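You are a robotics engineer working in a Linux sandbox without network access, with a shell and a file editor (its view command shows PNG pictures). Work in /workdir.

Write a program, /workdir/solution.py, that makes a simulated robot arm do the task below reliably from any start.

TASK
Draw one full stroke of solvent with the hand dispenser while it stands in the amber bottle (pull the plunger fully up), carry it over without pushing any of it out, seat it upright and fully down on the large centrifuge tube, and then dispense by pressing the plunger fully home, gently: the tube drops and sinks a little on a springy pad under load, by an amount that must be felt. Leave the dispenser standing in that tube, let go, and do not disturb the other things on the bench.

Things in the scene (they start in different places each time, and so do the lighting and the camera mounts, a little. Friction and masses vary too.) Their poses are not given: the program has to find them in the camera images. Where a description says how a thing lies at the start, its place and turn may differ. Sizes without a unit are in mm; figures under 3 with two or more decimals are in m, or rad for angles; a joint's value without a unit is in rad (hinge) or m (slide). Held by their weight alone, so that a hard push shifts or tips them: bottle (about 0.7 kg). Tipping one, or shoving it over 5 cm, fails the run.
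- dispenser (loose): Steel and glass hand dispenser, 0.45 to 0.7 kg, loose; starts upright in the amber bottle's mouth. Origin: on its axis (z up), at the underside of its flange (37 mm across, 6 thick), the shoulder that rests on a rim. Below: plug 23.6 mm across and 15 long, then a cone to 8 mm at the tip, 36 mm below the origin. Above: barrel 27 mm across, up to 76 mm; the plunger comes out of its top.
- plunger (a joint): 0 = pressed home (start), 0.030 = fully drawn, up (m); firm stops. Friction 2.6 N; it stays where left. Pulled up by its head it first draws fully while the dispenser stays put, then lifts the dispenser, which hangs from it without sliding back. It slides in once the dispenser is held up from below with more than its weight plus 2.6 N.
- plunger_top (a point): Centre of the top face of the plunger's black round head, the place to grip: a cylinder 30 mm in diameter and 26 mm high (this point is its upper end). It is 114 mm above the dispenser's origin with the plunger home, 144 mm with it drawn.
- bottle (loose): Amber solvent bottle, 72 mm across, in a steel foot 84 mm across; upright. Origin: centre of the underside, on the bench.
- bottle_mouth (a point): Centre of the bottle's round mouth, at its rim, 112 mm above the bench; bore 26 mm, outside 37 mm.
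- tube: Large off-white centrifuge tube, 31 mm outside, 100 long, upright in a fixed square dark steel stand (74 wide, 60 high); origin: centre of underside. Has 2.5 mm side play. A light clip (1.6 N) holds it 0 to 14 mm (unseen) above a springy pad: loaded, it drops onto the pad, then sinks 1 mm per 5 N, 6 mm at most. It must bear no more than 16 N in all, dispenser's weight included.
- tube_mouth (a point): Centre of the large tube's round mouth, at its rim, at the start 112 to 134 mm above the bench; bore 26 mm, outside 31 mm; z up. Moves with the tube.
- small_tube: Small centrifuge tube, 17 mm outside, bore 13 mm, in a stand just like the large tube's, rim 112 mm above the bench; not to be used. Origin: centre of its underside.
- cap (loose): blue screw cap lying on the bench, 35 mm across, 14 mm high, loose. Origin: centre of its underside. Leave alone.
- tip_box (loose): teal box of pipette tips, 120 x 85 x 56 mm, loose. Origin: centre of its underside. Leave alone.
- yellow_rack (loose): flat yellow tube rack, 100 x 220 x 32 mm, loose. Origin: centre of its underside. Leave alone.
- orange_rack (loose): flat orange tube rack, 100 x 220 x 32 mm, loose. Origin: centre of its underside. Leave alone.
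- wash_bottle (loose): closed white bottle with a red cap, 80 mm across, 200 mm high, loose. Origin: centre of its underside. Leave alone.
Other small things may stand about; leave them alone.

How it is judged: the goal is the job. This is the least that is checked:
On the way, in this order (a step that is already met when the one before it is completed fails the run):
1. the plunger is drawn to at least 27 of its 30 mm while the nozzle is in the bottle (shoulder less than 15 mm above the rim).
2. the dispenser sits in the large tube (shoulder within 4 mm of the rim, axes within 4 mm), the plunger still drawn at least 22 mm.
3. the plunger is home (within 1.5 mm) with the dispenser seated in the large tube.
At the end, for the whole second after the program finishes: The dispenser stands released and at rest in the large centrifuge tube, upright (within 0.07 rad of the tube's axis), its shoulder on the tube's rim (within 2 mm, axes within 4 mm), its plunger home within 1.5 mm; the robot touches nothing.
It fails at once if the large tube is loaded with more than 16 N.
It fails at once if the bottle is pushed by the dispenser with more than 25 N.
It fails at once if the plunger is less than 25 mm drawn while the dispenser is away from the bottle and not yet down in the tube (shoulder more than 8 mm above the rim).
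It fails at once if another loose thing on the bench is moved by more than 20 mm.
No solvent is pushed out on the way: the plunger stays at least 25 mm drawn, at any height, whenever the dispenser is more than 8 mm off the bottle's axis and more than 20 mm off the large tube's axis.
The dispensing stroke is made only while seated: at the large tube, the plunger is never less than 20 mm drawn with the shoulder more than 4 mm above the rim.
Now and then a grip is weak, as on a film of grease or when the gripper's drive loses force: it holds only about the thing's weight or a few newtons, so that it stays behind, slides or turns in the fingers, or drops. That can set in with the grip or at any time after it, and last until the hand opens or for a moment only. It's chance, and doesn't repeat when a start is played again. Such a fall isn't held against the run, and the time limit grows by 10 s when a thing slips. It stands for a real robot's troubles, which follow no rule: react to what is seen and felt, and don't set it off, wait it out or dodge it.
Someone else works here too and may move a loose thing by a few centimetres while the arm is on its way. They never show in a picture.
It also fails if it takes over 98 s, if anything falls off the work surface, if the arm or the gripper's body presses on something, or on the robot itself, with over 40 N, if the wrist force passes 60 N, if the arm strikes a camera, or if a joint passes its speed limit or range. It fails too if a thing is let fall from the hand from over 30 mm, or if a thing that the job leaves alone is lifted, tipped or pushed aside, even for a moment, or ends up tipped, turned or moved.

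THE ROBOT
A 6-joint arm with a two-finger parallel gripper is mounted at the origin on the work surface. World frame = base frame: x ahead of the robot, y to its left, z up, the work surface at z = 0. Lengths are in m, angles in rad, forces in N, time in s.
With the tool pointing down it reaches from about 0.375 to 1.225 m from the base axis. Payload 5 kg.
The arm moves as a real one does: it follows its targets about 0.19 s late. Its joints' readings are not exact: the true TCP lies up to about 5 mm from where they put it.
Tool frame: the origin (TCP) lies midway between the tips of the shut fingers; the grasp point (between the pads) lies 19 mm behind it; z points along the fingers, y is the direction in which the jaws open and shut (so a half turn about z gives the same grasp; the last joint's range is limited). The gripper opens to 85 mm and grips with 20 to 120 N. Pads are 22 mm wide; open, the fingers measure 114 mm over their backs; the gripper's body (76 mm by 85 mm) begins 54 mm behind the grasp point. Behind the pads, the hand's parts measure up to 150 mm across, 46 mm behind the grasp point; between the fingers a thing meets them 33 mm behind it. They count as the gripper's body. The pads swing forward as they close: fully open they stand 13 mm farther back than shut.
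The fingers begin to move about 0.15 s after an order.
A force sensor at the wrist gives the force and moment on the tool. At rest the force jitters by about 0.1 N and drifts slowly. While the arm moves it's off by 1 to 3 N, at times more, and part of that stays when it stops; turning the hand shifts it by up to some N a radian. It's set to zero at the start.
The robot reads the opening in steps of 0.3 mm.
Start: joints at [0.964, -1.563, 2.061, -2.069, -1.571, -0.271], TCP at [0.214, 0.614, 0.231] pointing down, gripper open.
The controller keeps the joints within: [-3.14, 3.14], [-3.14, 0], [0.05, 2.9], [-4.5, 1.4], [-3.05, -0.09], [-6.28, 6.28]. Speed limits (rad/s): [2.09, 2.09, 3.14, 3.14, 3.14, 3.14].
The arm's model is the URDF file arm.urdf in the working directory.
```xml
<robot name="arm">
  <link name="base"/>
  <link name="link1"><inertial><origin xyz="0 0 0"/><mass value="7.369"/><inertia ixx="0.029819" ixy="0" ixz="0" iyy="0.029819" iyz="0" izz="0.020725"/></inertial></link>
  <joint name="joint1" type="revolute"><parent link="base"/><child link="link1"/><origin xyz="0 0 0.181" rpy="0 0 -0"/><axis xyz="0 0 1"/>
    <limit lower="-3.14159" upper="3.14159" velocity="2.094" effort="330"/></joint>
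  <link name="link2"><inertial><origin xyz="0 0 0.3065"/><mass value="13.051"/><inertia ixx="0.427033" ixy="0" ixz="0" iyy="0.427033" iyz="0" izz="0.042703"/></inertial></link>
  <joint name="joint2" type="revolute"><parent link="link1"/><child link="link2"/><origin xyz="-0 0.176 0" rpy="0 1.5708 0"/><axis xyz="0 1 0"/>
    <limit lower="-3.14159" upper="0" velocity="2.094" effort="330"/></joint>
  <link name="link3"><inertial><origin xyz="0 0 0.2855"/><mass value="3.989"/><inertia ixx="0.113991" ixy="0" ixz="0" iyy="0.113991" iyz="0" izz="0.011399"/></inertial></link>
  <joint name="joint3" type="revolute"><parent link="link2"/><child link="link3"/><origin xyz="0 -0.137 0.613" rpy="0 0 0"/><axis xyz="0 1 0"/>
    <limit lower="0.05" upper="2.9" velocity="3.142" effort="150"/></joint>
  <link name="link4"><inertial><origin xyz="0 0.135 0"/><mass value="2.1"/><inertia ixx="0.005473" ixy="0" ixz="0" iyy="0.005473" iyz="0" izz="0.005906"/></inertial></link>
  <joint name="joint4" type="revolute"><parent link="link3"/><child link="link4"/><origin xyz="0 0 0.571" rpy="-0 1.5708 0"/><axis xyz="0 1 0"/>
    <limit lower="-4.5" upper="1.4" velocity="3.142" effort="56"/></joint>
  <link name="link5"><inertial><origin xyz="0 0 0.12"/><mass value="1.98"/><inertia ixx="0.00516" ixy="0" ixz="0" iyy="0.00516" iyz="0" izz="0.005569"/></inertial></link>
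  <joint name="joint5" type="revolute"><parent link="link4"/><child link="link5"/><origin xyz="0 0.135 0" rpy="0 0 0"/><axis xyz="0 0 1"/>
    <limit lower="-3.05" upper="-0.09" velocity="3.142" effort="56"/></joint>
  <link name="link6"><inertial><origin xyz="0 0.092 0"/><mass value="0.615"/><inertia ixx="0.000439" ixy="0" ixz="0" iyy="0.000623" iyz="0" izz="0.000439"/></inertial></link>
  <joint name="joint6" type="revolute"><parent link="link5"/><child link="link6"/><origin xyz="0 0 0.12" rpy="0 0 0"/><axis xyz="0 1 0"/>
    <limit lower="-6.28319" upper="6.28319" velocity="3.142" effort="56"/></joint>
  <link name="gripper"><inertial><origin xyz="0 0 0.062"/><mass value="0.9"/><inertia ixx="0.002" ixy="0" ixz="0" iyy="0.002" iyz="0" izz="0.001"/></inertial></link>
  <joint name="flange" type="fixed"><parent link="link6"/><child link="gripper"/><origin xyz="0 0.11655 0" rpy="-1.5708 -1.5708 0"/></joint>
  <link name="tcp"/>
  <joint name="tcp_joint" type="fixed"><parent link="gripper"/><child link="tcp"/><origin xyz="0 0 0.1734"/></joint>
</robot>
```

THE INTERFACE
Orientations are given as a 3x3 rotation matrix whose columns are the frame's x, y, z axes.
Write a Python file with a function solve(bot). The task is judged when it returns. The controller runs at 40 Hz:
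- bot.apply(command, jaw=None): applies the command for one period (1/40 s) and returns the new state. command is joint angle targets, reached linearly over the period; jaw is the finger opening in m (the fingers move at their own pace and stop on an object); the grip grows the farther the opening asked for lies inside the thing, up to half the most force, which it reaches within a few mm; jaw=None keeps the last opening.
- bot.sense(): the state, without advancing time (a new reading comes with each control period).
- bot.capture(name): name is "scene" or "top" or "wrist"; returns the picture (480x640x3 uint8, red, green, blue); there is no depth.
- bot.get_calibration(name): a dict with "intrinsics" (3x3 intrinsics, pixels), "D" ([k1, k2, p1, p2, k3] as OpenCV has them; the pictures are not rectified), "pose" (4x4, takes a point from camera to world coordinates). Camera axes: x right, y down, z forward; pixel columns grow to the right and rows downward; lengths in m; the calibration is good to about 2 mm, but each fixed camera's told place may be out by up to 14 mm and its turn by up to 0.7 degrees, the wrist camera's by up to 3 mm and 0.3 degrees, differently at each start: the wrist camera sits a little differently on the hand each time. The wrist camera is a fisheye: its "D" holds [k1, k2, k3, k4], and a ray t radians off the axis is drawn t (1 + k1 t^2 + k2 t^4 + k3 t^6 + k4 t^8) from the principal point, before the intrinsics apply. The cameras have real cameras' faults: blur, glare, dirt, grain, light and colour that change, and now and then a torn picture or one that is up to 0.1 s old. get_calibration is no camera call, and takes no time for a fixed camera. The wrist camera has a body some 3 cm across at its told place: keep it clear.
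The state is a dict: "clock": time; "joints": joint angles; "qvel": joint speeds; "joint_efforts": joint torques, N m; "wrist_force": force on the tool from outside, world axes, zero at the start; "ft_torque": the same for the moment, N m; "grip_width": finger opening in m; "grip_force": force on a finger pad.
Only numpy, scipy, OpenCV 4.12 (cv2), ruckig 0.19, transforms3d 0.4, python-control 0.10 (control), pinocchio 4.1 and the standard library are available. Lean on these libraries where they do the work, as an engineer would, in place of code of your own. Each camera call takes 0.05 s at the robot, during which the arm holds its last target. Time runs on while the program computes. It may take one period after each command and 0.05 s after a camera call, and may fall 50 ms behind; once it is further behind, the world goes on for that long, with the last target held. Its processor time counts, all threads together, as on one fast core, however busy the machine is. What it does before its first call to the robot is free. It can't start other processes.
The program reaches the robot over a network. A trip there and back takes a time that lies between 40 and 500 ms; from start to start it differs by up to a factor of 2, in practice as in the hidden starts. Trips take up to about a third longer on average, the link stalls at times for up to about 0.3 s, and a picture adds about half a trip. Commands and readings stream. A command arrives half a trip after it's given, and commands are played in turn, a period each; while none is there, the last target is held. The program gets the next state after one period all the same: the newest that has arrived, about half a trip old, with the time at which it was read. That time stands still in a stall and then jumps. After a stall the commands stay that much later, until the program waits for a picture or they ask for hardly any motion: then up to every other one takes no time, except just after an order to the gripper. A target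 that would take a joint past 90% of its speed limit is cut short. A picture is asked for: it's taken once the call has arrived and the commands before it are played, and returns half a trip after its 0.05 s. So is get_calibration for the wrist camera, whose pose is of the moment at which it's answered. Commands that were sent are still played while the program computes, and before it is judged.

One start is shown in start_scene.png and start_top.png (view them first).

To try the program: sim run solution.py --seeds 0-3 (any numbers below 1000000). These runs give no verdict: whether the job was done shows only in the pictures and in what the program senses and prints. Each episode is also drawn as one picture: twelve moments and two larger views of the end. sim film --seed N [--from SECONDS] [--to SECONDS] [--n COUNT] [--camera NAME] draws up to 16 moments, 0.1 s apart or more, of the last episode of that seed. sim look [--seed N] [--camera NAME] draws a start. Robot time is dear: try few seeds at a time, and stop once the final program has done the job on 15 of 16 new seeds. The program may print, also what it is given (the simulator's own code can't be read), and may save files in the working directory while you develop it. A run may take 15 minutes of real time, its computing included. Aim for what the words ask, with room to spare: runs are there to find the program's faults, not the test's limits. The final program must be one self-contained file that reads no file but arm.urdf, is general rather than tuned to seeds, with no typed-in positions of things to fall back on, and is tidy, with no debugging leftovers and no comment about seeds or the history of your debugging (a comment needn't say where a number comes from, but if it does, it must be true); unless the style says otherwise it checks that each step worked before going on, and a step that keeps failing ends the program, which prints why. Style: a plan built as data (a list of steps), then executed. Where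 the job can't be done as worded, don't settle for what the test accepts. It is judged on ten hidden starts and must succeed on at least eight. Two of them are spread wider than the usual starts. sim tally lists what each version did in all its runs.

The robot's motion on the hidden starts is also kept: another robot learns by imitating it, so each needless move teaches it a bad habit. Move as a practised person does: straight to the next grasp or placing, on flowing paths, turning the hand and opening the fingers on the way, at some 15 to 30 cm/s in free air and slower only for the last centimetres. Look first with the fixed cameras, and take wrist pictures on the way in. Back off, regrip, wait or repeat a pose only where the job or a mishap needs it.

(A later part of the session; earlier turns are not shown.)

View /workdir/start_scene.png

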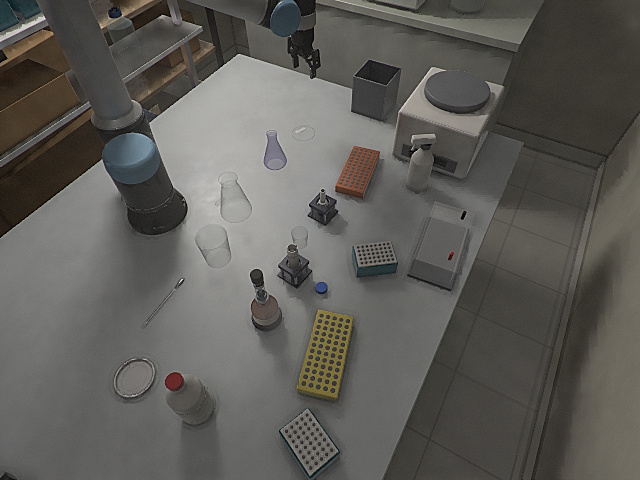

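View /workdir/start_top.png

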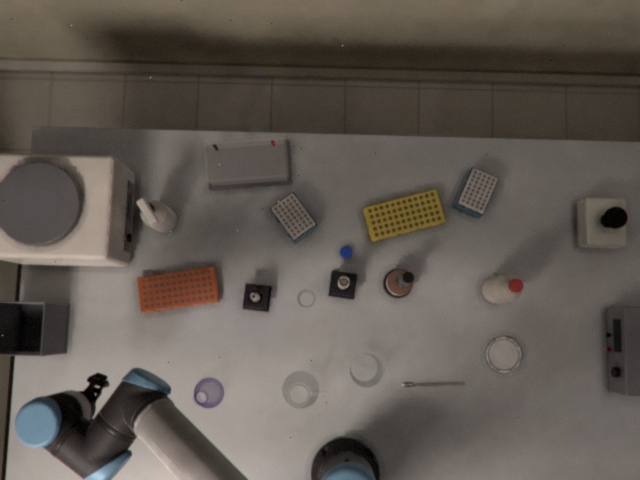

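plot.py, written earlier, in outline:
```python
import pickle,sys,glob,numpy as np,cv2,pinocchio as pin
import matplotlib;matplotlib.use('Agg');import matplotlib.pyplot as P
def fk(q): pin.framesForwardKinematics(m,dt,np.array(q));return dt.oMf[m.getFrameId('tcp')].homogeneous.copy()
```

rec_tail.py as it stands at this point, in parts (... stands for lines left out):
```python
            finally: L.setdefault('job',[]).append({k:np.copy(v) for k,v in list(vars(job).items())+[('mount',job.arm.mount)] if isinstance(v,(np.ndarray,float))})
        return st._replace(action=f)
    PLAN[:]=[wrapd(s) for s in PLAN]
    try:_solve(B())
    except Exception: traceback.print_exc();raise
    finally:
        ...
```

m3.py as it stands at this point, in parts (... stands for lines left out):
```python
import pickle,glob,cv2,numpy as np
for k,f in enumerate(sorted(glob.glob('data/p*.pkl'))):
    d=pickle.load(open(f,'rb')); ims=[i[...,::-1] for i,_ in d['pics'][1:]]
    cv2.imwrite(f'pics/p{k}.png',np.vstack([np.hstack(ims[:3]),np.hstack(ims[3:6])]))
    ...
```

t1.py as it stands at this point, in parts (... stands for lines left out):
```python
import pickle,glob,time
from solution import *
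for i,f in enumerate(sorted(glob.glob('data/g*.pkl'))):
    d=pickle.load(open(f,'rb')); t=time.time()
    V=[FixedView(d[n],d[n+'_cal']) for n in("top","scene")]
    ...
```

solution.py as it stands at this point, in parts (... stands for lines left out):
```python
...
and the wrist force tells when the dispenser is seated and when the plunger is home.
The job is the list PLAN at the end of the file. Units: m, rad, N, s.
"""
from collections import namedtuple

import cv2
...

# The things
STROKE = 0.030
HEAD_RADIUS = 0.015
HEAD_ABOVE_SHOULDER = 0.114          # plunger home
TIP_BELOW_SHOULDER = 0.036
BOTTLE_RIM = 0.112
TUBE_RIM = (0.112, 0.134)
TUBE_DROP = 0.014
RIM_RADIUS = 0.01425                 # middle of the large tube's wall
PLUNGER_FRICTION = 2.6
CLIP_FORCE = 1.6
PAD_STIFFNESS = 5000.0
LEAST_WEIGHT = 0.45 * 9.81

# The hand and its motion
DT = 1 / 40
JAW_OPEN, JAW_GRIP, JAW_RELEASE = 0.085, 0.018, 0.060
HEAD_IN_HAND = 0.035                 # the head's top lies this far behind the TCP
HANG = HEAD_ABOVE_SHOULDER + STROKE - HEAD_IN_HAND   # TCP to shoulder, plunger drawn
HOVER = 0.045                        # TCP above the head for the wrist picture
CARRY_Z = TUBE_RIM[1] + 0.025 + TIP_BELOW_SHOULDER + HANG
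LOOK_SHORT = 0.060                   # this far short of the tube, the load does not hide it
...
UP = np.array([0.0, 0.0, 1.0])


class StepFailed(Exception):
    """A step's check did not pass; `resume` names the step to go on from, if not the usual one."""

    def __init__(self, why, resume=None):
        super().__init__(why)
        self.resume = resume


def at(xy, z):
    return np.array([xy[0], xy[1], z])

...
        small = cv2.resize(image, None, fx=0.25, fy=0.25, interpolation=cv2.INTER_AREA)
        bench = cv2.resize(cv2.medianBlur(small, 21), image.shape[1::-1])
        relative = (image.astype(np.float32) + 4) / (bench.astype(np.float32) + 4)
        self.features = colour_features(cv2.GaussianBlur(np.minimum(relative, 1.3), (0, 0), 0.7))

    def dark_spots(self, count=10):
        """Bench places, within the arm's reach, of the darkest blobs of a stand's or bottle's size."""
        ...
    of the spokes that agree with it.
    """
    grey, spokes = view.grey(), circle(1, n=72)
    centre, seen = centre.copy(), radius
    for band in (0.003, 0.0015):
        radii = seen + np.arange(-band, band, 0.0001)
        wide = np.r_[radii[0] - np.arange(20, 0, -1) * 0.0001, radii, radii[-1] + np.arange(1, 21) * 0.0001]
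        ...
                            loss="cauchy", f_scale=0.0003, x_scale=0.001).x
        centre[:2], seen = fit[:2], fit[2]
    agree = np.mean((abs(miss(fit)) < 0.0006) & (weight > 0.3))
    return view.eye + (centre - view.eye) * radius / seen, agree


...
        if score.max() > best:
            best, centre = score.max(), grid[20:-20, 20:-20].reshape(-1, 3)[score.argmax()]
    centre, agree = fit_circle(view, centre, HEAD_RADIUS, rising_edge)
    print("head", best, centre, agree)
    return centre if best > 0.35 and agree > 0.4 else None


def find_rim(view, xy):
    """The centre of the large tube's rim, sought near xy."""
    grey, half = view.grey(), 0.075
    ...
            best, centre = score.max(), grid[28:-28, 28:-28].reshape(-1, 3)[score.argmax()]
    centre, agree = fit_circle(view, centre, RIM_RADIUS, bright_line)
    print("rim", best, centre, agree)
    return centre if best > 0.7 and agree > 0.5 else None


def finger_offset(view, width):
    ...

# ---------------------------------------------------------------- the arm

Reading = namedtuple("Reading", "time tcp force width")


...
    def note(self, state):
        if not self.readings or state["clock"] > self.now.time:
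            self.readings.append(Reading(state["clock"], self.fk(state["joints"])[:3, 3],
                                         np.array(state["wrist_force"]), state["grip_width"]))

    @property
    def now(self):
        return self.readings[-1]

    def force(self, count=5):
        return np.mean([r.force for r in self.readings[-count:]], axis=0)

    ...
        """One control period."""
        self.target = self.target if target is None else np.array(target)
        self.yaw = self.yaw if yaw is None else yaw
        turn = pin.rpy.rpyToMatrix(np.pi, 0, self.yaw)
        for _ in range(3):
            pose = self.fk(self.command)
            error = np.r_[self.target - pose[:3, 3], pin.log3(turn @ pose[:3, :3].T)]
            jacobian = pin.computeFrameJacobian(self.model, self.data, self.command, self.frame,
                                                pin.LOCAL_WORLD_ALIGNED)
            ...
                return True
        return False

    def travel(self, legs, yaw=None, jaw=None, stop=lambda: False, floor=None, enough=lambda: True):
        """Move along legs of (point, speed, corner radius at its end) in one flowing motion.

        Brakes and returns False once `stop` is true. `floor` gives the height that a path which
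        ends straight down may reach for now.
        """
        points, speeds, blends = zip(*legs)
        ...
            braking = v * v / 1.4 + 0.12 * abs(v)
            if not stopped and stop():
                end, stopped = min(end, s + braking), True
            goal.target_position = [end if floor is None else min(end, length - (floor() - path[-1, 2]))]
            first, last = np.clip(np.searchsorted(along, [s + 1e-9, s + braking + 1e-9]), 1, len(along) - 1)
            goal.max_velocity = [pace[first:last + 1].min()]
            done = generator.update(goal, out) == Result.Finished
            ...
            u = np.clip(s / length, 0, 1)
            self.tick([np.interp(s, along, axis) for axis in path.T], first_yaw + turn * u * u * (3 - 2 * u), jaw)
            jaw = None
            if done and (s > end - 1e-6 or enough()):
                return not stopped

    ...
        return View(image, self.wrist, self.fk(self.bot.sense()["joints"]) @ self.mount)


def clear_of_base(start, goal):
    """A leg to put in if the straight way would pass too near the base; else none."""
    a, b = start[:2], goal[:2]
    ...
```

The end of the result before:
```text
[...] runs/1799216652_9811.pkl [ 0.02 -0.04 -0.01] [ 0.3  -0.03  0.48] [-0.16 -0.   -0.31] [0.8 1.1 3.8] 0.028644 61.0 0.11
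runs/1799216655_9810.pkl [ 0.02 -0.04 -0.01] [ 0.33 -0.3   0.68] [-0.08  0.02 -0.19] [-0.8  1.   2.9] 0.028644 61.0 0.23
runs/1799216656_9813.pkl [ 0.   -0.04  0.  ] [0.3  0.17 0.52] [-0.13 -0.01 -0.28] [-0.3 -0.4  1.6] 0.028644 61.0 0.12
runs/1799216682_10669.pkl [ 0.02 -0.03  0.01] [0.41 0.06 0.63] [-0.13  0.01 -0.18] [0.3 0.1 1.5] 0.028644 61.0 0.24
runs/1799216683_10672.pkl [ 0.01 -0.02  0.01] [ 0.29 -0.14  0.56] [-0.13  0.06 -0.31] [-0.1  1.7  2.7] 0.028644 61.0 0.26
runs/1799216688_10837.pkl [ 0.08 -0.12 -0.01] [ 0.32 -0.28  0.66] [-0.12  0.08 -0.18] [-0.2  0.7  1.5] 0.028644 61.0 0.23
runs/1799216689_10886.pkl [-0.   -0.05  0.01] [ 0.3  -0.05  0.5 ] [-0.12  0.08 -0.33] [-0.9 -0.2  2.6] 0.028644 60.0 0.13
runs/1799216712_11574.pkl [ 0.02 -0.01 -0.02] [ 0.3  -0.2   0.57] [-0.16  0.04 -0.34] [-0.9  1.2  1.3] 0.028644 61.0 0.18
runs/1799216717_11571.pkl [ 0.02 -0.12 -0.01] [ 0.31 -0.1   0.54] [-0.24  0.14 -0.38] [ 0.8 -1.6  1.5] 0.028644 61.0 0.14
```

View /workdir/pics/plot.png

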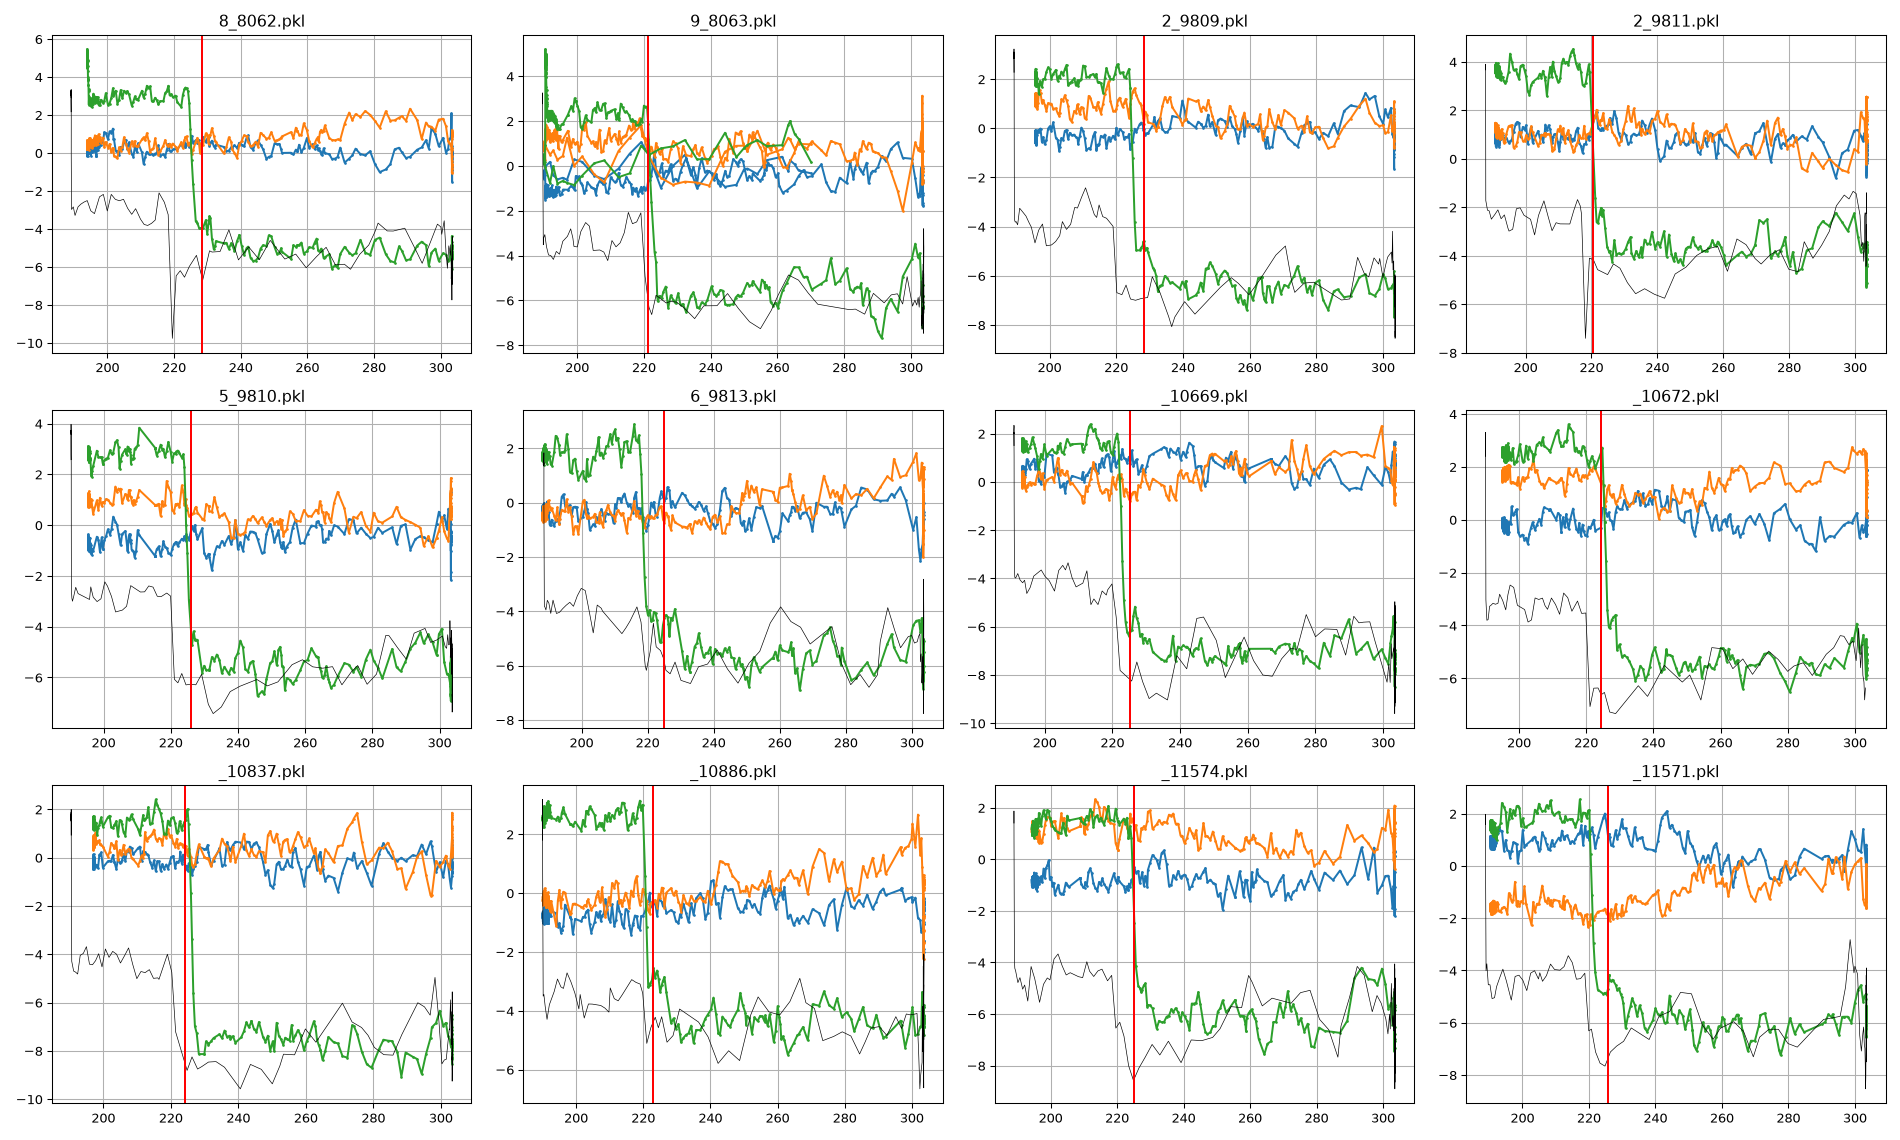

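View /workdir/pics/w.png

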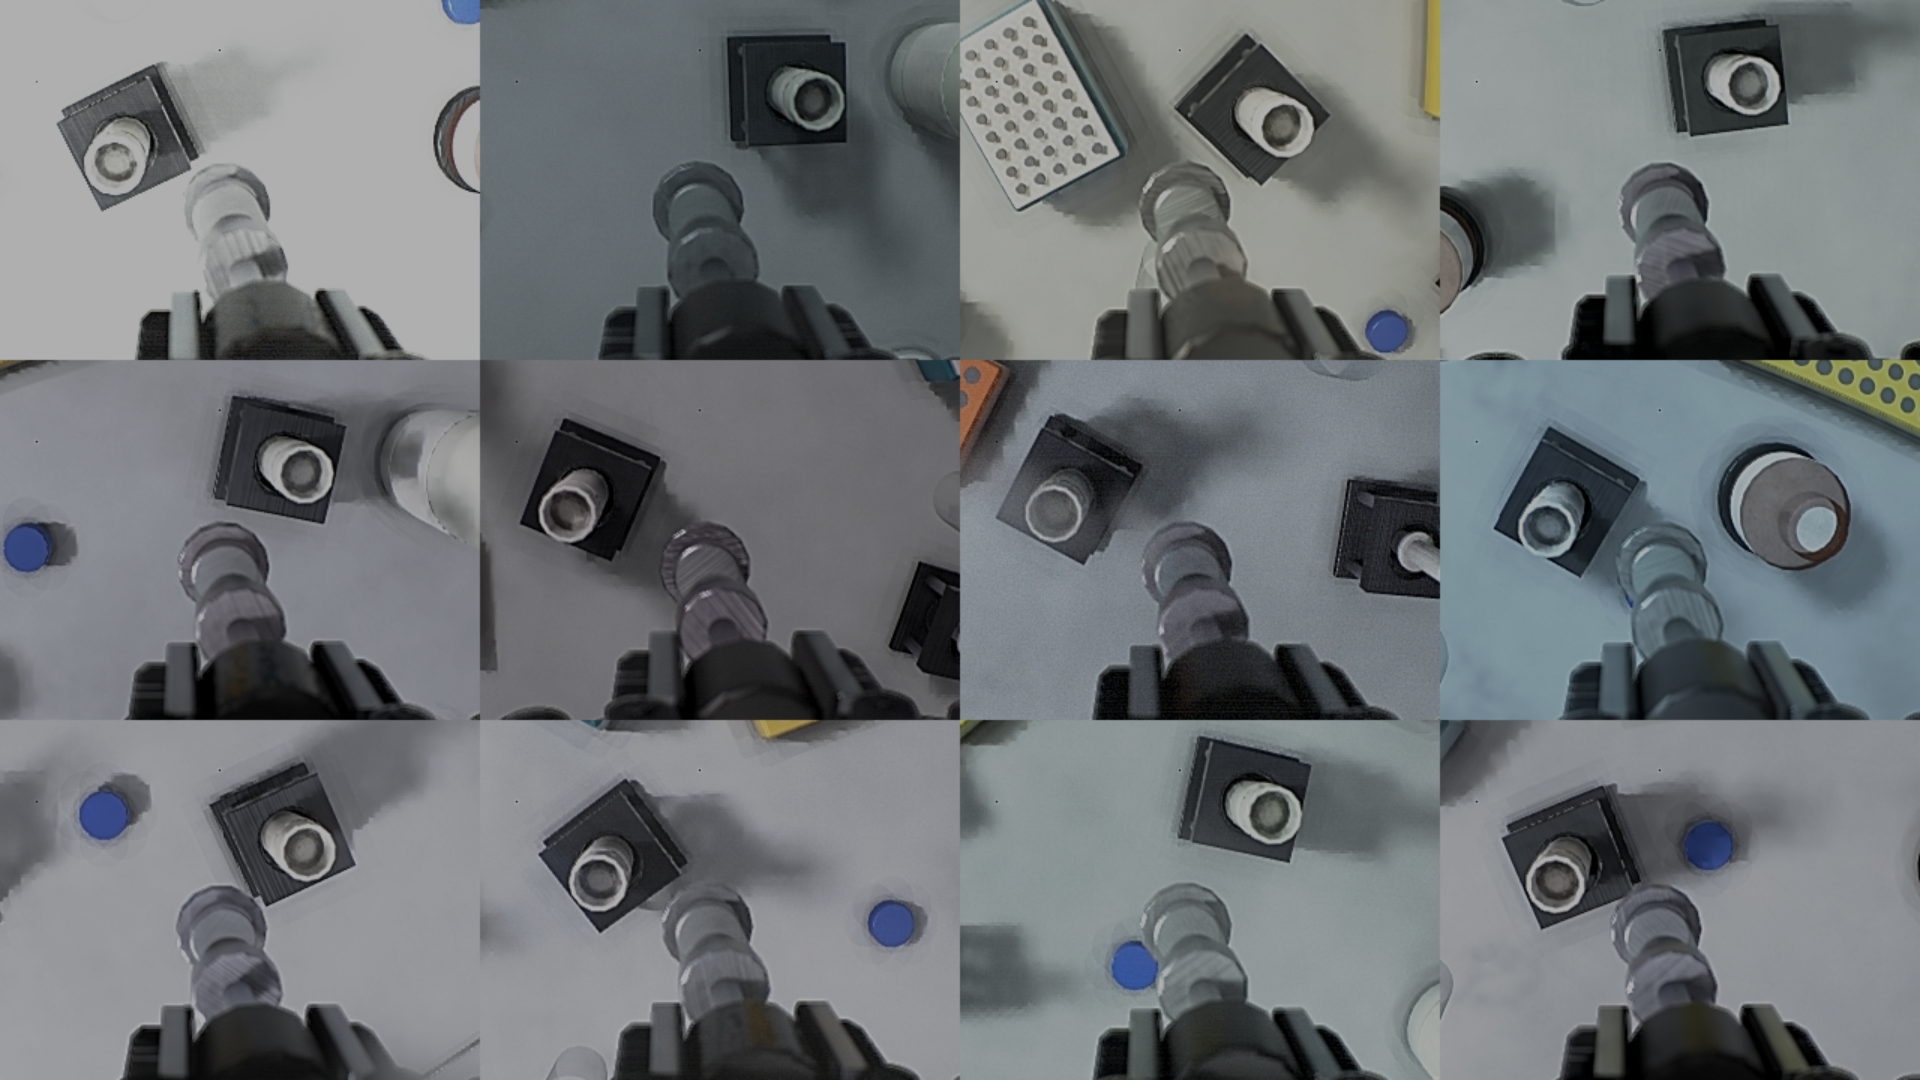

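```bash
cd /workdir; python - <<'E'
s=open('solution.py').read()
def rep(a,b):
    global s
    assert a in s,a
    s=s.replace(a,b)
rep("HEAD_RADIUS = 0.015\n","HEAD_RADIUS, HEAD_HEIGHT = 0.015, 0.026\n")
rep("TIP_BELOW_SHOULDER = 0.036\n","TIP_BELOW_SHOULDER = 0.036\nFLANGE_RADIUS, BARREL_RADIUS, BARREL_HEIGHT = 0.0185, 0.0135, 0.076\n")
rep("PLUNGER_FRICTION = 2.6\nCLIP_FORCE = 1.6\nPAD_STIFFNESS = 5000.0\nLEAST_WEIGHT = 0.45 * 9.81\n",
"""FACETS = 0.985                       # round things look faceted, so a little smaller than they are
WASH_BOTTLE_HEIGHT = 0.2
PLUNGER_FRICTION = 2.6
CLIP_FORCE = 1.6
PAD_STIFFNESS = 5000.0
LEAST_WEIGHT = 0.45 * 9.81
""")
rep("DT = 1 / 40\n","DT = 1 / 40\nARM_STIFFNESS = 10000.0              # vertical give of the servos under load\n")
rep("HOVER = 0.045 ","HEAD_IN_BOTTLE = BOTTLE_RIM + HEAD_ABOVE_SHOULDER\nHOVER = 0.045 ")
a=s.index("class StepFailed");b=s.index("def at(")
s=s[:a]+'''class StepFailed(Exception):
    """A step's check did not pass."""


class Slipped(StepFailed):
    """The dispenser has left the fingers, or slides in them."""


'''+s[b:]
rep("""        self.features = colour_features(cv2.GaussianBlur(np.minimum(relative, 1.3), (0, 0), 0.7))
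""","""        relative = cv2.GaussianBlur(np.minimum(relative, 1.3), (0, 0), 0.7)
        red, green, blue = cv2.split(relative)
        self.red = (red > 1.9 * green) & (green < 1.15 * blue) & (red > 0.6)
        vivid = (red - blue > 0.5).astype(np.uint8)
        racks = cv2.dilate(cv2.morphologyEx(vivid, cv2.MORPH_CLOSE, np.ones((5, 5))), np.ones((3, 3)))
        relative[racks > 0] = 1.0
        self.features = colour_features(relative)

    def red_caps(self):
        \"\"\"Places of red blobs that may be the cap of the tall wash bottle.\"\"\"
        _, _, stats, centres = cv2.connectedComponentsWithStats(self.red.astype(np.uint8))
        return [self.on_plane(centre, WASH_BOTTLE_HEIGHT)[:2]
                for centre, area in zip(centres[1:], stats[1:, cv2.CC_STAT_AREA]) if 50 < area < 400]
""")
rep("centre, seen = centre.copy(), radius\n","centre, seen = centre.copy(), radius * FACETS\n")
rep("* radius / seen, agree","* radius * FACETS / seen, agree")
rep("""    print("head", best, centre, agree)
    return centre if best > 0.35 and agree > 0.4 else None
""","""    print("head", best, centre, agree)
    if best < 0.35 or agree < 0.5 or not min(heights) - 0.012 < centre[2] < max(heights) + 0.012:
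        return None
    return at_height(view, centre, np.clip(centre[2], min(heights) - 0.005, max(heights) + 0.005))
""")
rep("""    return centre if best > 0.7 and agree > 0.5 else None
""","""    if best < 0.9 or agree < 0.5 or not TUBE_RIM[0] - 0.015 < centre[2] < TUBE_RIM[1] + 0.015:
        return None
    return at_height(view, centre, np.clip(centre[2], TUBE_RIM[0] - 0.004, TUBE_RIM[1] + 0.004))


def find_hang(view):
    \"\"\"Where the dispenser's shoulder hangs, from the outlines of its flange, barrel and head.

    The view and the result are in the tool frame. It may have slid along the fingers or swung in them.
    \"\"\"
    facing = np.arctan2(view.eye[1], view.eye[0])
    drawn = HEAD_ABOVE_SHOULDER + STROKE
    points, normals, shares = [], [], []
    for radius, below_top, arc, share in ((FLANGE_RADIUS, drawn, 1.6, 1.0), (HEAD_RADIUS, HEAD_HEIGHT, 0.7, 1.0),
                                          (BARREL_RADIUS, drawn - BARREL_HEIGHT, 1.6, 0.4)):
        a = facing + np.linspace(-arc, arc, 15)
        spokes = np.c_[np.cos(a), np.sin(a), 0 * a]
        outline = FACETS * radius * spokes + (below_top - HEAD_IN_HAND) * UP
        outward = view.project(outline + 0.001 * spokes) - view.project(outline)
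        points.extend(outline)
        normals.extend(map(unit, outward))
        shares.extend([share / len(a)] * len(a))
    points = np.array(points)
    rows, cols = np.gradient(np.log(view.grey(1.0) + 8))
    slope = np.dstack([cols, rows])

    slide, dx, dy = np.meshgrid(np.arange(-8, 33) * 0.001, np.arange(-28, 29) * 0.0005, np.arange(-3, 4) * 0.0006)
    moves = np.c_[dx.ravel(), dy.ravel(), slide.ravel()]
    swing = (points[:, 2] + HEAD_IN_HAND / 2) / (HANG + HEAD_IN_HAND / 2)
    edges = view.sample(slope, points + moves[:, None] * np.c_[swing, swing, np.ones(len(swing))])
    across = abs(np.einsum("mpk,pk->mp", edges, normals))
    score = across / (np.linalg.norm(edges, axis=2) + 0.02) @ shares
    undisturbed = (abs(moves[:, 0]) < 0.002) & (abs(moves[:, 2]) < 0.0035)
    print("hang", moves[score.argmax()] * 1e3, score.max(), moves[(score * undisturbed).argmax()] * 1e3, (score * undisturbed).max())
    return HANG * UP + moves[np.argmax(score + 0.2 * undisturbed)]
""")
rep('''    def travel(self, legs, yaw=None, jaw=None, stop=lambda: False, floor=None, enough=lambda: True):''',
'''    def travel(self, legs, yaw=None, jaw=None, stop=lambda: False, floor=None):''')
rep('''Brakes and returns False once `stop` is true. `floor` gives the height that a path which
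        ends straight down may reach for now.''','''Brakes and returns False once `stop` is true. For a path that ends straight down, `floor`
        gives the lowest height allowed for now, and whether the move is to end there.''')
rep('''            goal.target_position = [end if floor is None else min(end, length - (floor() - path[-1, 2]))]
''','''            lowest, final = floor() if floor else (path[-1, 2], True)
            goal.target_position = [min(end, length - (lowest - path[-1, 2]))]
''')
rep("(s > end - 1e-6 or enough())","(final or s > end - 1e-6)")
rep("""        turn = pin.rpy.rpyToMatrix(np.pi, 0, self.yaw)
        for _""","""        for _""")
rep("pin.log3(turn @","pin.log3(self.axes @")
rep("""    def force(self""","""    @property
    def axes(self):
        return pin.rpy.rpyToMatrix(np.pi, 0, self.yaw)

    def force(self""")
rep('"time tcp force width"','"time tcp force width grip"')
rep('state["grip_width"]))','state["grip_width"], state["grip_force"]))')
a=s.index("def clear_of_base")
s=s[:a]+'''def nearest_on_way(start, goal, point):
    """The point of the straight way that is nearest to `point`, seen from above."""
    way = goal[:2] - start[:2]
    return start[:2] + way * np.clip((point - start[:2]) @ way / (way @ way + 1e-12), 0, 1)


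def clear_of_base(start, goal):
    """A leg to put in if the straight way would pass too near the base; else none."""
    nearest = nearest_on_way(start, goal, np.zeros(2))
    to_ends = min(np.linalg.norm(nearest - start[:2]), np.linalg.norm(nearest - goal[:2]))
    if to_ends < 0.08 or np.linalg.norm(nearest) > INNER_REACH:
        return []
    return [(at(unit(nearest) * (INNER_REACH + 0.04), goal[2]), FAST, 0.2)]


# ---------------------------------------------------------------- the steps

class Job:
    """The steps of the job and what they have found out so far."""

    def __init__(self, bot):
        self.bot, self.arm = bot, Arm(bot)
        self.tube = self.other_stand = self.rim = None
        self.tall_things = []
        self.head = None                 # top of the plunger's head, where last seen or expected
        self.head_heights = [HEAD_IN_BOTTLE]
        self.in_tube = False
        self.hang = None                 # from the TCP to the shoulder, world axes
        self.rim_misses = 0
        self.empty = 0.0                 # upward wrist force with nothing in the hand
        self.sliding = None              # ... and while the plunger slides in
        self.creep_room = None           # how much farther down the plunger's home may lie

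    def gripping(self):
        return abs(self.arm.now.width - 2 * HEAD_RADIUS) < 0.005

    def survey(self):
        """Find the bottle and the tubes with the fixed cameras."""
        views = [FixedView(self.bot.capture(name), self.bot.get_calibration(name)) for name in ("top", "scene")]
        bottle, (large, small) = find_bottle_and_stands(views)
        print("survey", [(round(float(m.score), 2), m.xy.round(4).tolist()) for m in (bottle, large, small)])
        if min(bottle.score, large.score) < 0.5:
            raise StepFailed("the bottle and the large tube are not both to be seen")
        self.head, self.tube, self.other_stand = at(bottle.xy, HEAD_IN_BOTTLE), large.xy, small.xy
        self.tall_things = views[0].red_caps() or views[1].red_caps()

    def reach(self):
        """Go above the plunger, turning the hand so that its camera will see the tube coming."""
        arm, start, goal = self.arm, self.arm.target, self.head + HOVER * UP
        easy = arm.yaw + np.arctan2(goal[1], goal[0]) - np.arctan2(start[1], start[0])
        camera_side = easy - np.arctan2(arm.mount[1, 3], arm.mount[0, 3])
        carry = self.tube - goal[:2]
        off = wrap(np.arctan2(carry[1], carry[0]) - camera_side)
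        rise = (at(start + 0.35 * (goal - start), goal[2]), FAST, 0.1)
        arm.travel((clear_of_base(start, goal) or [rise]) + [(goal, FAST, 0)],
                   yaw=easy + off - np.clip(off, -1.3, 1.3), jaw=JAW_OPEN)

    def sight_head(self):
        """Find the plunger's head in a wrist picture, which the fingers in it help to calibrate."""
        arm, expected = self.arm, self.head
        view = arm.look()
        self.empty = arm.force()[2]
        if arm.now.width > JAW_OPEN - 0.002:
            shift = finger_offset(View(view.image, arm.wrist, arm.mount), arm.now.width)
            arm.mount[1, 3] -= shift
            view.pose[:3, 3] -= shift * arm.axes[:, 1]
        head = find_head(view, expected, self.head_heights, not self.in_tube)
        if head is None:
            self.head = expected + 0.03 * UP
            raise StepFailed(f"the dispenser is not to be seen in the {'tube' if self.in_tube else 'bottle'}")
        self.head = head
        if np.linalg.norm(head[:2] - expected[:2]) > 0.045 or expected[2] - head[2] > 0.045:
            raise StepFailed("the plunger's head is too far off to be measured well")

    def grasp(self):
        """Come down around the head and grip it."""
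        arm = self.arm
        legs = [(self.head + 0.005 * UP, 1.5 * NEAR, 0.015), (self.head - HEAD_IN_HAND * UP, NEAR, 0)]
        if not arm.travel(legs, stop=lambda: arm.force(2)[2] - self.empty > 8):
            raise StepFailed("the hand met something on the way down")
        arm.hold(2.0, lambda: arm.now.grip > 15, jaw=JAW_GRIP)
        if not self.gripping():
            raise StepFailed("the head is not between the fingers")

    def draw_and_carry(self):
        """Pull the plunger up until the dispenser hangs from it, lift it out and bring it near the tube."""
        arm, start = self.arm, self.arm.target
        self.head_heights = HEAD_IN_BOTTLE + np.linspace(0, STROKE, 4)
        goal = at(self.tube - LOOK_SHORT * unit(self.tube - start[:2]), CARRY_Z)
        way = clear_of_base(start, goal)
        height = CARRY_Z
        if any(np.linalg.norm(nearest_on_way(start, goal, xy) - xy) < 0.08 for xy in self.tall_things):
            height += WASH_BOTTLE_HEIGHT - TUBE_RIM[1]
            way = [(at(point, height), FAST, 0.03) for point in [leg[0] for leg in way] + [goal]]
        drawn = at(start, HEAD_IN_BOTTLE + STROKE - HEAD_IN_HAND + 0.006)
        arm.travel([(drawn, DRAW, 0), (at(start, height), 1.5 * NEAR, 0.025), *way, (goal, FAST, 0)],
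                   stop=lambda: not self.gripping())
        if not self.gripping():
            raise Slipped("the dispenser has slipped out of the fingers")

    def sight_tube(self):
        """Find the tube's rim, and how the dispenser hangs, in a wrist picture."""
        arm = self.arm
        view = arm.look()
        if not self.gripping() or self.empty - arm.force()[2] < 0.3 * LEAST_WEIGHT:
            raise Slipped("the dispenser does not hang from the hand")
        self.hang = arm.axes @ find_hang(View(view.image, arm.wrist, arm.mount))
        self.rim = find_rim(view, self.tube)
        if self.rim is None:
            raise StepFailed("the large tube's rim is not to be seen")

    def seat_and_press(self):
        """Lower the dispenser into the tube and go on down until the plunger is nearly home.

        The force jumps when the tube stands on its pad and the plunger starts to slide. Home lies
        one stroke below that, so the hand is never sent lower, however late the readings are.
        """
        arm, seat = self.arm, self.rim - self.hang
        tip_in = seat + TIP_BELOW_SHOULDER * UP
        hanging, first = arm.force(), len(arm.readings)
        least_jump = LEAST_WEIGHT + PLUNGER_FRICTION
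        self.in_tube, self.head = True, at(self.rim, self.rim[2] + HEAD_ABOVE_SHOULDER)
        self.head_heights = self.head[2] + np.linspace(-TUBE_DROP, STROKE, 6)

        def stroke_start():
            z, force = np.array([(r.tcp[2], r.force[2]) for r in arm.readings[first - 4:]]).T
            borne = (force > hanging[2] + (CLIP_FORCE + least_jump) / 2) & (z < tip_in[2] + 0.01)
            jumps = np.flatnonzero(borne[1:-2] & borne[2:-1] & borne[3:])
            return z[jumps[0]] if len(jumps) else None

        def floor():
            start = stroke_start()
            if start is None:
                return min(tip_in[2], arm.readings[-3].tcp[2] - STROKE), False
            return start - STROKE - PLUNGER_FRICTION / ARM_STIFFNESS, True

        def caught():
            start, side = stroke_start(), np.linalg.norm((arm.force() - hanging)[:2])
            return (start is not None and start > tip_in[2] - 0.006) or (side > 8 and arm.now.tcp[2] < tip_in[2])

        above = at(seat, max(arm.target[2], tip_in[2] + 0.025))
        smooth = arm.travel([(above, 1.5 * NEAR, 0.02), (tip_in, 0.6 * NEAR, 0), (seat, ENTER, 0),
                             (seat - (TUBE_DROP + STROKE + 0.012) * UP, PRESS, 0)],
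                            stop=lambda: caught() or not self.gripping(), floor=floor)
        if not self.gripping():
            raise Slipped("the dispenser has slipped out of the fingers at the tube")
        if not smooth:
            raise StepFailed("the nozzle has caught on the tube")
        if stroke_start() is None:
            raise Slipped("the tube's pad was not felt")
        print("knee", stroke_start() - seat[2], arm.target[2])
        self.sliding = max(np.median([r.force[2] for r in arm.readings[-20:]]), hanging[2] + least_jump - 0.7)
        self.creep_room = 0.010

    def press_home(self):
        """Creep down until the force rises above the plunger's friction.

        The target leads the measured height by no more than the pad and the arm give under the
        extra force allowed, which bounds the load on the tube.
        """
        arm, lowest, allowed, felt = self.arm, self.arm.target[2] - self.creep_room, 3.7, 2.0
        for _ in range(round(15 / DT)):
            extra = arm.force(3)[2] - self.sliding
            if extra > felt:
                self.head = arm.now.tcp + HEAD_IN_HAND * UP
                print("home", arm.now.tcp, self.head, extra)
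                return
            if arm.target[2] < lowest:
                break
            lead = (allowed - extra) / PAD_STIFFNESS + (PLUNGER_FRICTION + allowed) / ARM_STIFFNESS
            arm.tick(at(arm.target, np.clip(arm.now.tcp[2] - lead, arm.target[2] - 0.004 * DT, arm.target[2])))
        raise Slipped("the plunger's stop is not felt")

    def open_hand(self, opening):
        arm = self.arm
        if not arm.hold(2.0, lambda: arm.now.width > 2 * HEAD_RADIUS + 0.008, jaw=opening):
            raise StepFailed("the fingers do not open")

    def release(self):
        """Let go and rise clear of the head."""
        self.open_hand(JAW_RELEASE)
        self.arm.travel([(self.arm.target + (HEAD_IN_HAND + HOVER) * UP, 1.5 * NEAR, 0)])

    def inspect(self):
        """See that the head stands over the tube, and no higher than it was pressed."""
        head = find_head(self.arm.look(), self.rim, self.head_heights, False)
        if head is None:
            raise StepFailed("the dispenser is not to be seen in the tube")
        print("inspect", (head - self.head) * 1e3, (head - self.rim) * 1e3)
        if np.linalg.norm(head[:2] - self.rim[:2]) > 0.010:
            raise StepFailed("the dispenser does not stand upright in the tube")
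        if head[2] > min(self.head[2] + 0.005, self.rim[2] + HEAD_ABOVE_SHOULDER + 0.008):
            raise Slipped("the plunger's head stands too high")

    # Remedies

    def let_go(self):
        """Open the hand, and expect the head as high as it can stand."""
        self.open_hand(JAW_OPEN)
        self.head = at(self.head, max(self.head_heights))

    def hover(self):
        """Go above where the head is expected, rising first."""
        start, goal = self.arm.target, self.head + HOVER * UP
        rise = [(at(start, goal[2]), 1.5 * NEAR, 0.015)] if start[2] < goal[2] else []
        self.arm.travel(rise + clear_of_base(start, goal) + [(goal, FAST, 0)])

    def view_tube_again(self):
        """Put the camera right above the tube; after a second miss, above the other stand."""
        arm = self.arm
        self.rim_misses += 1
        if self.rim_misses == 2:
            self.tube, self.other_stand = self.other_stand, self.tube
        height = CARRY_Z + max(0.0, -self.hang[2] - HANG)
        goal = at(self.tube - (arm.axes @ arm.mount[:3, 3])[:2], height)
        arm.travel(clear_of_base(arm.target, goal) + [(goal, FAST, 0)])

    def lift_out(self):
        self.arm.travel([(at(self.arm.target, CARRY_Z + 0.01), NEAR, 0)])

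    def press_on(self):
        """After a new grip at the tube, press as far as the plunger is sure to go."""
        arm, doubt = self.arm, 0.008
        free = self.head[2] - (self.rim[2] + HEAD_ABOVE_SHOULDER) - doubt
        if free > 0.001:
            arm.travel([(arm.target - free * UP, PRESS, 0)])
        self.sliding, self.creep_room = self.empty + PLUNGER_FRICTION, TUBE_DROP + 2 * doubt


# ---------------------------------------------------------------- the plan

PLAN = ["survey", "reach", "sight_head", "grasp", "draw_and_carry", "sight_tube",
        "seat_and_press", "press_home", "release", "inspect"]

REGRIP = ["let_go", "hover", "sight_head", "grasp"]

# What is done in place of a step that has failed in this way. Any other failure ends the job.
REMEDIES = {
    ("survey", StepFailed): ["survey"],
    ("sight_head", StepFailed): ["hover", "sight_head"],
    ("grasp", StepFailed): REGRIP,
    ("draw_and_carry", Slipped): REGRIP + ["draw_and_carry"],
    ("sight_tube", StepFailed): ["view_tube_again", "sight_tube"],
    ("sight_tube", Slipped): REGRIP + ["draw_and_carry", "sight_tube"],
    ("seat_and_press", StepFailed): ["lift_out", "view_tube_again", "sight_tube", "seat_and_press"],
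    ("seat_and_press", Slipped): REGRIP + ["press_on"],
    ("press_home", Slipped): REGRIP + ["press_on", "press_home"],
    ("inspect", StepFailed): ["inspect"],
    ("inspect", Slipped): REGRIP + ["press_on", "press_home", "release", "inspect"],
}
MOST_FAILURES = 4


def solve(bot):
    job, steps, failures = Job(bot), list(PLAN), Counter()
    while steps:
        step = steps.pop(0)
        try:
            getattr(job, step)()
        except StepFailed as failure:
            failures[step] += 1
            remedy = REMEDIES.get((step, type(failure)))
            if remedy is None or failures[step] >= MOST_FAILURES:
                print(f"Giving up at {step}: {failure}.")
                return
            print(f"{step}: {failure}; going on with {', '.join(remedy)}.")
            steps[:0] = remedy
    print("Done: the dispenser stands in the large tube with its plunger home.")
'''
rep("import namedtuple","import Counter, namedtuple")
open('solution.py','w').write(s)
r=open('rec_tail.py').read()
a=r.index("    def wrapd");b=r.index("    try:_solve")
r=r[:a]+'''    def wrapd(n,fn):
        def f(job):
            L['marks'].append((n,len(L['s']),bot.sense()['clock']))
            try: fn(job)
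            finally: L.setdefault('job',[]).append({k:np.copy(v) for k,v in list(vars(job).items())+[('mount',job.arm.mount)] if isinstance(v,(np.ndarray,float))})
        return f
    for n in set(PLAN+sum(REMEDIES.values(),[])): setattr(Job,n,wrapd(n,getattr(Job,n)))
'''+r[b:]
open('rec_tail.py','w').write(r)
E
cat > t2.py <<'E'
from solution import *
from plot import *
import time
for f in sorted(glob.glob('runs/*.pkl')):
    L=pickle.load(open(f,'rb'));W=[p for p in L['pics'] if p[0]=='wrist'];X=L['job'][-1]['mount'];c=L['cal']['wrist']
    t=time.time();find_hang(View(W[1][1],c,X));t=time.time()-t
    find_rim(View(W[1][1],c,fk(W[1][3]['joints'])@X),L['job'][0]['tube']);print(round(t,2))
d=pickle.load(open(glob.glob('data/p*.pkl')[0],'rb'))
print('small tube:',find_rim(View(d['pics'][5][0],d['wc'],d['pics'][5][1]),d['S'][1]))
for i,f in enumerate(sorted(glob.glob('data/g*.pkl'))):
    d=pickle.load(open(f,'rb'));print(*[np.round(FixedView(d[n],d[n+'_cal']).red_caps(),2).tolist() for n in('top','scene')])
E
python t2.py; python t1.py
```

```text
hang [-4.5  1.8 -3. ] 1.6516770695505296 [-1.   0.6 -3. ] 1.6141376959423
rim 1.5190035 [0.51450285 0.11878532 0.12342014] 0.6805555555555556
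0.12
hang [ 1.  -0.6 -3. ] 1.9039930476555686 [ 1.  -0.6 -3. ] 1.9039930476555686
rim 1.8397253 [ 0.61389896 -0.3593848   0.11746093] 0.9583333333333334
0.08
hang [ 0.5  0.  -2. ] 1.7300894463476317 [ 0.5  0.  -2. ] 1.7300894463476317
rim 1.6694235 [0.64900135 0.09124219 0.12426447] 0.9722222222222222
0.07
hang [ 0.   0.6 -3. ] 2.0102306462976536 [ 0.   0.6 -3. ] 2.0102306462976536
rim 1.7557048 [0.51939508 0.10306761 0.11641627] 0.9722222222222222
0.08
hang [ 1.  0. -3.] 1.934724745851952 [ 1.  0. -3.] 1.934724745851952
rim 1.78069 [ 0.61665145 -0.33011914  0.12227994] 0.9722222222222222
0.07
hang [ 0.   0.6 -3. ] 1.8836602933482585 [ 0.   0.6 -3. ] 1.8836602933482585
rim 1.9308867 [0.55778881 0.37604954 0.120942  ] 0.9861111111111112
0.07
hang [ 1.  0. -3.] 1.9575214609654024 [ 1.  0. -3.] 1.9575214609654024
rim 1.8258302 [0.44819391 0.2758799  0.12124809] 1.0
0.07
hang [ 0.  0. -3.] 1.8618951493462115 [ 0.  0. -3.] 1.8618951493462115
rim 1.8215483 [ 0.47249894 -0.05991796  0.12050377] 0.9027777777777778
0.07
hang [-0.5  0.  -5. ] 2.055065988069863 [-1.5  0.  -3. ] 1.8872293016749064
rim 1.8141696 [ 0.49554249 -0.23793415  0.11968638] 0.9583333333333334
0.07
hang [ 1.  -0.6 -3. ] 1.730808957336524 [ 1.  -0.6 -3. ] 1.730808957336524
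rim 1.834691 [0.63209306 0.0691323  0.11898184] 1.0
0.08
hang [ 0.5  0.  -3. ] 1.8878423791017303 [ 0.5  0.  -3. ] 1.8878423791017303
rim 1.7335665 [ 0.67200177 -0.22570901  0.12126731] 0.9861111111111112
0.07
hang [ 1.  -1.8 -6. ] 1.8784616500481148 [-1.5  0.6 -3. ] 1.7532680677293873
rim 1.9849933 [ 0.59880252 -0.00750009  0.12123783] 1.0
0.08
rim 0.9739017 [0.47481845 0.219221   0.1411733 ] 0.4583333333333333
small tube: None
[[0.6, -0.45]] [[0.62, -0.48]]
[[0.52, -0.45]] [[0.51, -0.46]]
[[0.61, -0.44]] [[0.59, -0.44]]
[[0.6, -0.46]] [[0.61, -0.44]]
[[0.57, -0.45]] [[0.58, -0.46]]
[] [[0.56, -0.45]]
[[0.58, -0.44]] [[0.59, -0.42]]
[[0.52, -0.46]] [[0.51, -0.45]]
[[0.55, -0.46]] [[0.57, -0.46]]
[[0.56, -0.49]] [[0.54, -0.49]]
[[0.62, -0.45]] []
[[0.46, -0.39]] [[0.48, -0.4]]
[[0.6, -0.47]] [[0.61, -0.49]]
[[0.58, -0.41]] [[0.57, -0.42]]
[[0.51, -0.42]] [[0.52, -0.43]]
[[0.56, -0.37]] [[0.56, -0.37]]
[[0.55, -0.43]] []
[[0.57, -0.46]] [[0.6, -0.47]]
[[0.58, -0.44]] [[0.59, -0.45]]
[[0.58, -0.41]] [[0.56, -0.43]]
[[0.5, -0.51]] [[0.5, -0.5]]
[[0.59, -0.43]] []
[[0.59, -0.42]] [[0.59, -0.4]]
[[0.5, -0.41]] [[0.5, -0.4]]
0 0.33 0.89 [0.43  0.081] 0.85 [ 0.611 -0.342] 0.84 [0.607 0.219] [ 0.26  0.2  -0.17 -0.26] -1.45
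1 0.25 0.85 [ 0.442 -0.136] 0.86 [0.514 0.125] 0.73 [0.5   0.316] [ 0.15  0.04 -0.19 -0.13] 1.05
2 0.29 0.78 [0.404 0.292] 0.77 [0.655 0.102] 0.85 [ 0.615 -0.153] [ 0.28  0.16 -0.22 -0.25] 0.75
3 0.27 0.83 [ 0.468 -0.019] 0.88 [ 0.617 -0.335] 0.85 [0.539 0.17 ] [ 0.2   0.21 -0.25 -0.33] 0.65
4 0.28 0.74 [ 0.564 -0.247] 0.69 [0.551 0.371] 0.85 [0.459 0.092] [ 0.26  0.11 -0.26 -0.27] 1.15
5 0.28 0.60 [0.47  0.352] 0.87 [0.504 0.109] 0.86 [ 0.535 -0.13 ] [ 0.16  0.16 -0.26 -0.26] 0.0
6 0.25 0.88 [ 0.632 -0.229] 0.80 [0.443 0.271] 0.87 [0.5   0.045] [ 0.27  0.1  -0.31 -0.31] 1.15
7 0.25 0.62 [ 0.576 -0.163] 0.87 [ 0.471 -0.056] 0.82 [0.511 0.193] [ 0.24  0.15 -0.26 -0.31] -0.8
8 0.3 0.75 [0.517 0.219] 0.91 [ 0.506 -0.245] 0.82 [ 0.595 -0.002] [ 0.23  0.2  -0.25 -0.3 ] -1.2
9 0.26 0.88 [ 0.509 -0.304] 0.84 [0.633 0.077] 0.79 [0.654 0.283] [ 0.21  0.16 -0.2  -0.29] 1.8
10 0.29 0.89 [ 0.562 -0.3  ] 0.83 [0.598 0.003] 0.79 [0.654 0.251] [ 0.29  0.2  -0.23 -0.1 ] -2.05
11 0.3 0.83 [0.397 0.36 ] 0.86 [ 0.661 -0.226] 0.82 [0.565 0.044] [ 0.23  0.26 -0.24 -0.34] 1.35
12 0.28 0.77 [ 0.602 -0.207] 0.89 [ 0.477 -0.081] 0.86 [0.465 0.214] [ 0.27  0.14 -0.25 -0.29] 0.65
13 0.27 0.86 [ 0.703 -0.122] 0.90 [0.443 0.043] 0.78 [0.536 0.285] [ 0.17  0.16 -0.2  -0.26] 2.4
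14 0.29 0.58 [0.543 0.391] 0.83 [ 0.621 -0.197] 0.77 [ 0.634 -0.005] [ 0.17  0.2  -0.23 -0.34] -1.9
15 0.27 0.79 [0.67  0.099] 0.87 [ 0.426 -0.299] 0.85 [0.464 0.187] [ 0.21  0.18 -0.27 -0.26] 1.35
16 0.3 0.79 [ 0.489 -0.17 ] 0.77 [ 0.594 -0.073] 0.83 [0.587 0.201] [ 0.24  0.12 -0.22 -0.27] 0.35
17 0.29 0.75 [0.601 0.247] 0.88 [ 0.559 -0.194] 0.85 [0.495 0.082] [ 0.21  0.19 -0.26 -0.28] -0.3
18 0.3 0.87 [0.43  0.157] 0.89 [ 0.604 -0.307] 0.75 [ 0.661 -0.027] [ 0.21  0.19 -0.22 -0.35] 1.25
19 0.29 0.85 [ 0.595 -0.061] 0.90 [ 0.503 -0.21 ] 0.77 [0.518 0.289] [ 0.24  0.21 -0.19 -0.16] -1.2
20 0.27 0.74 [0.631 0.183] 0.90 [ 0.518 -0.378] 0.87 [ 0.484 -0.153] [ 0.21  0.24 -0.24 -0.3 ] 0.5
21 0.25 0.87 [ 0.622 -0.275] 0.83 [0.465 0.152] 0.85 [ 0.447 -0.075] [ 0.12  0.05 -0.28 -0.34] 0.45
22 0.24 0.82 [0.469 0.247] 0.69 [0.532 0.135] 0.84 [ 0.537 -0.137] [ 0.13 -0.02 -0.25 -0.25] 0.65
23 0.25 0.77 [ 0.409 -0.197] 0.80 [0.63  0.329] 0.84 [0.636 0.137] [ 0.2   0.03 -0.23 -0.33] 0.25
```

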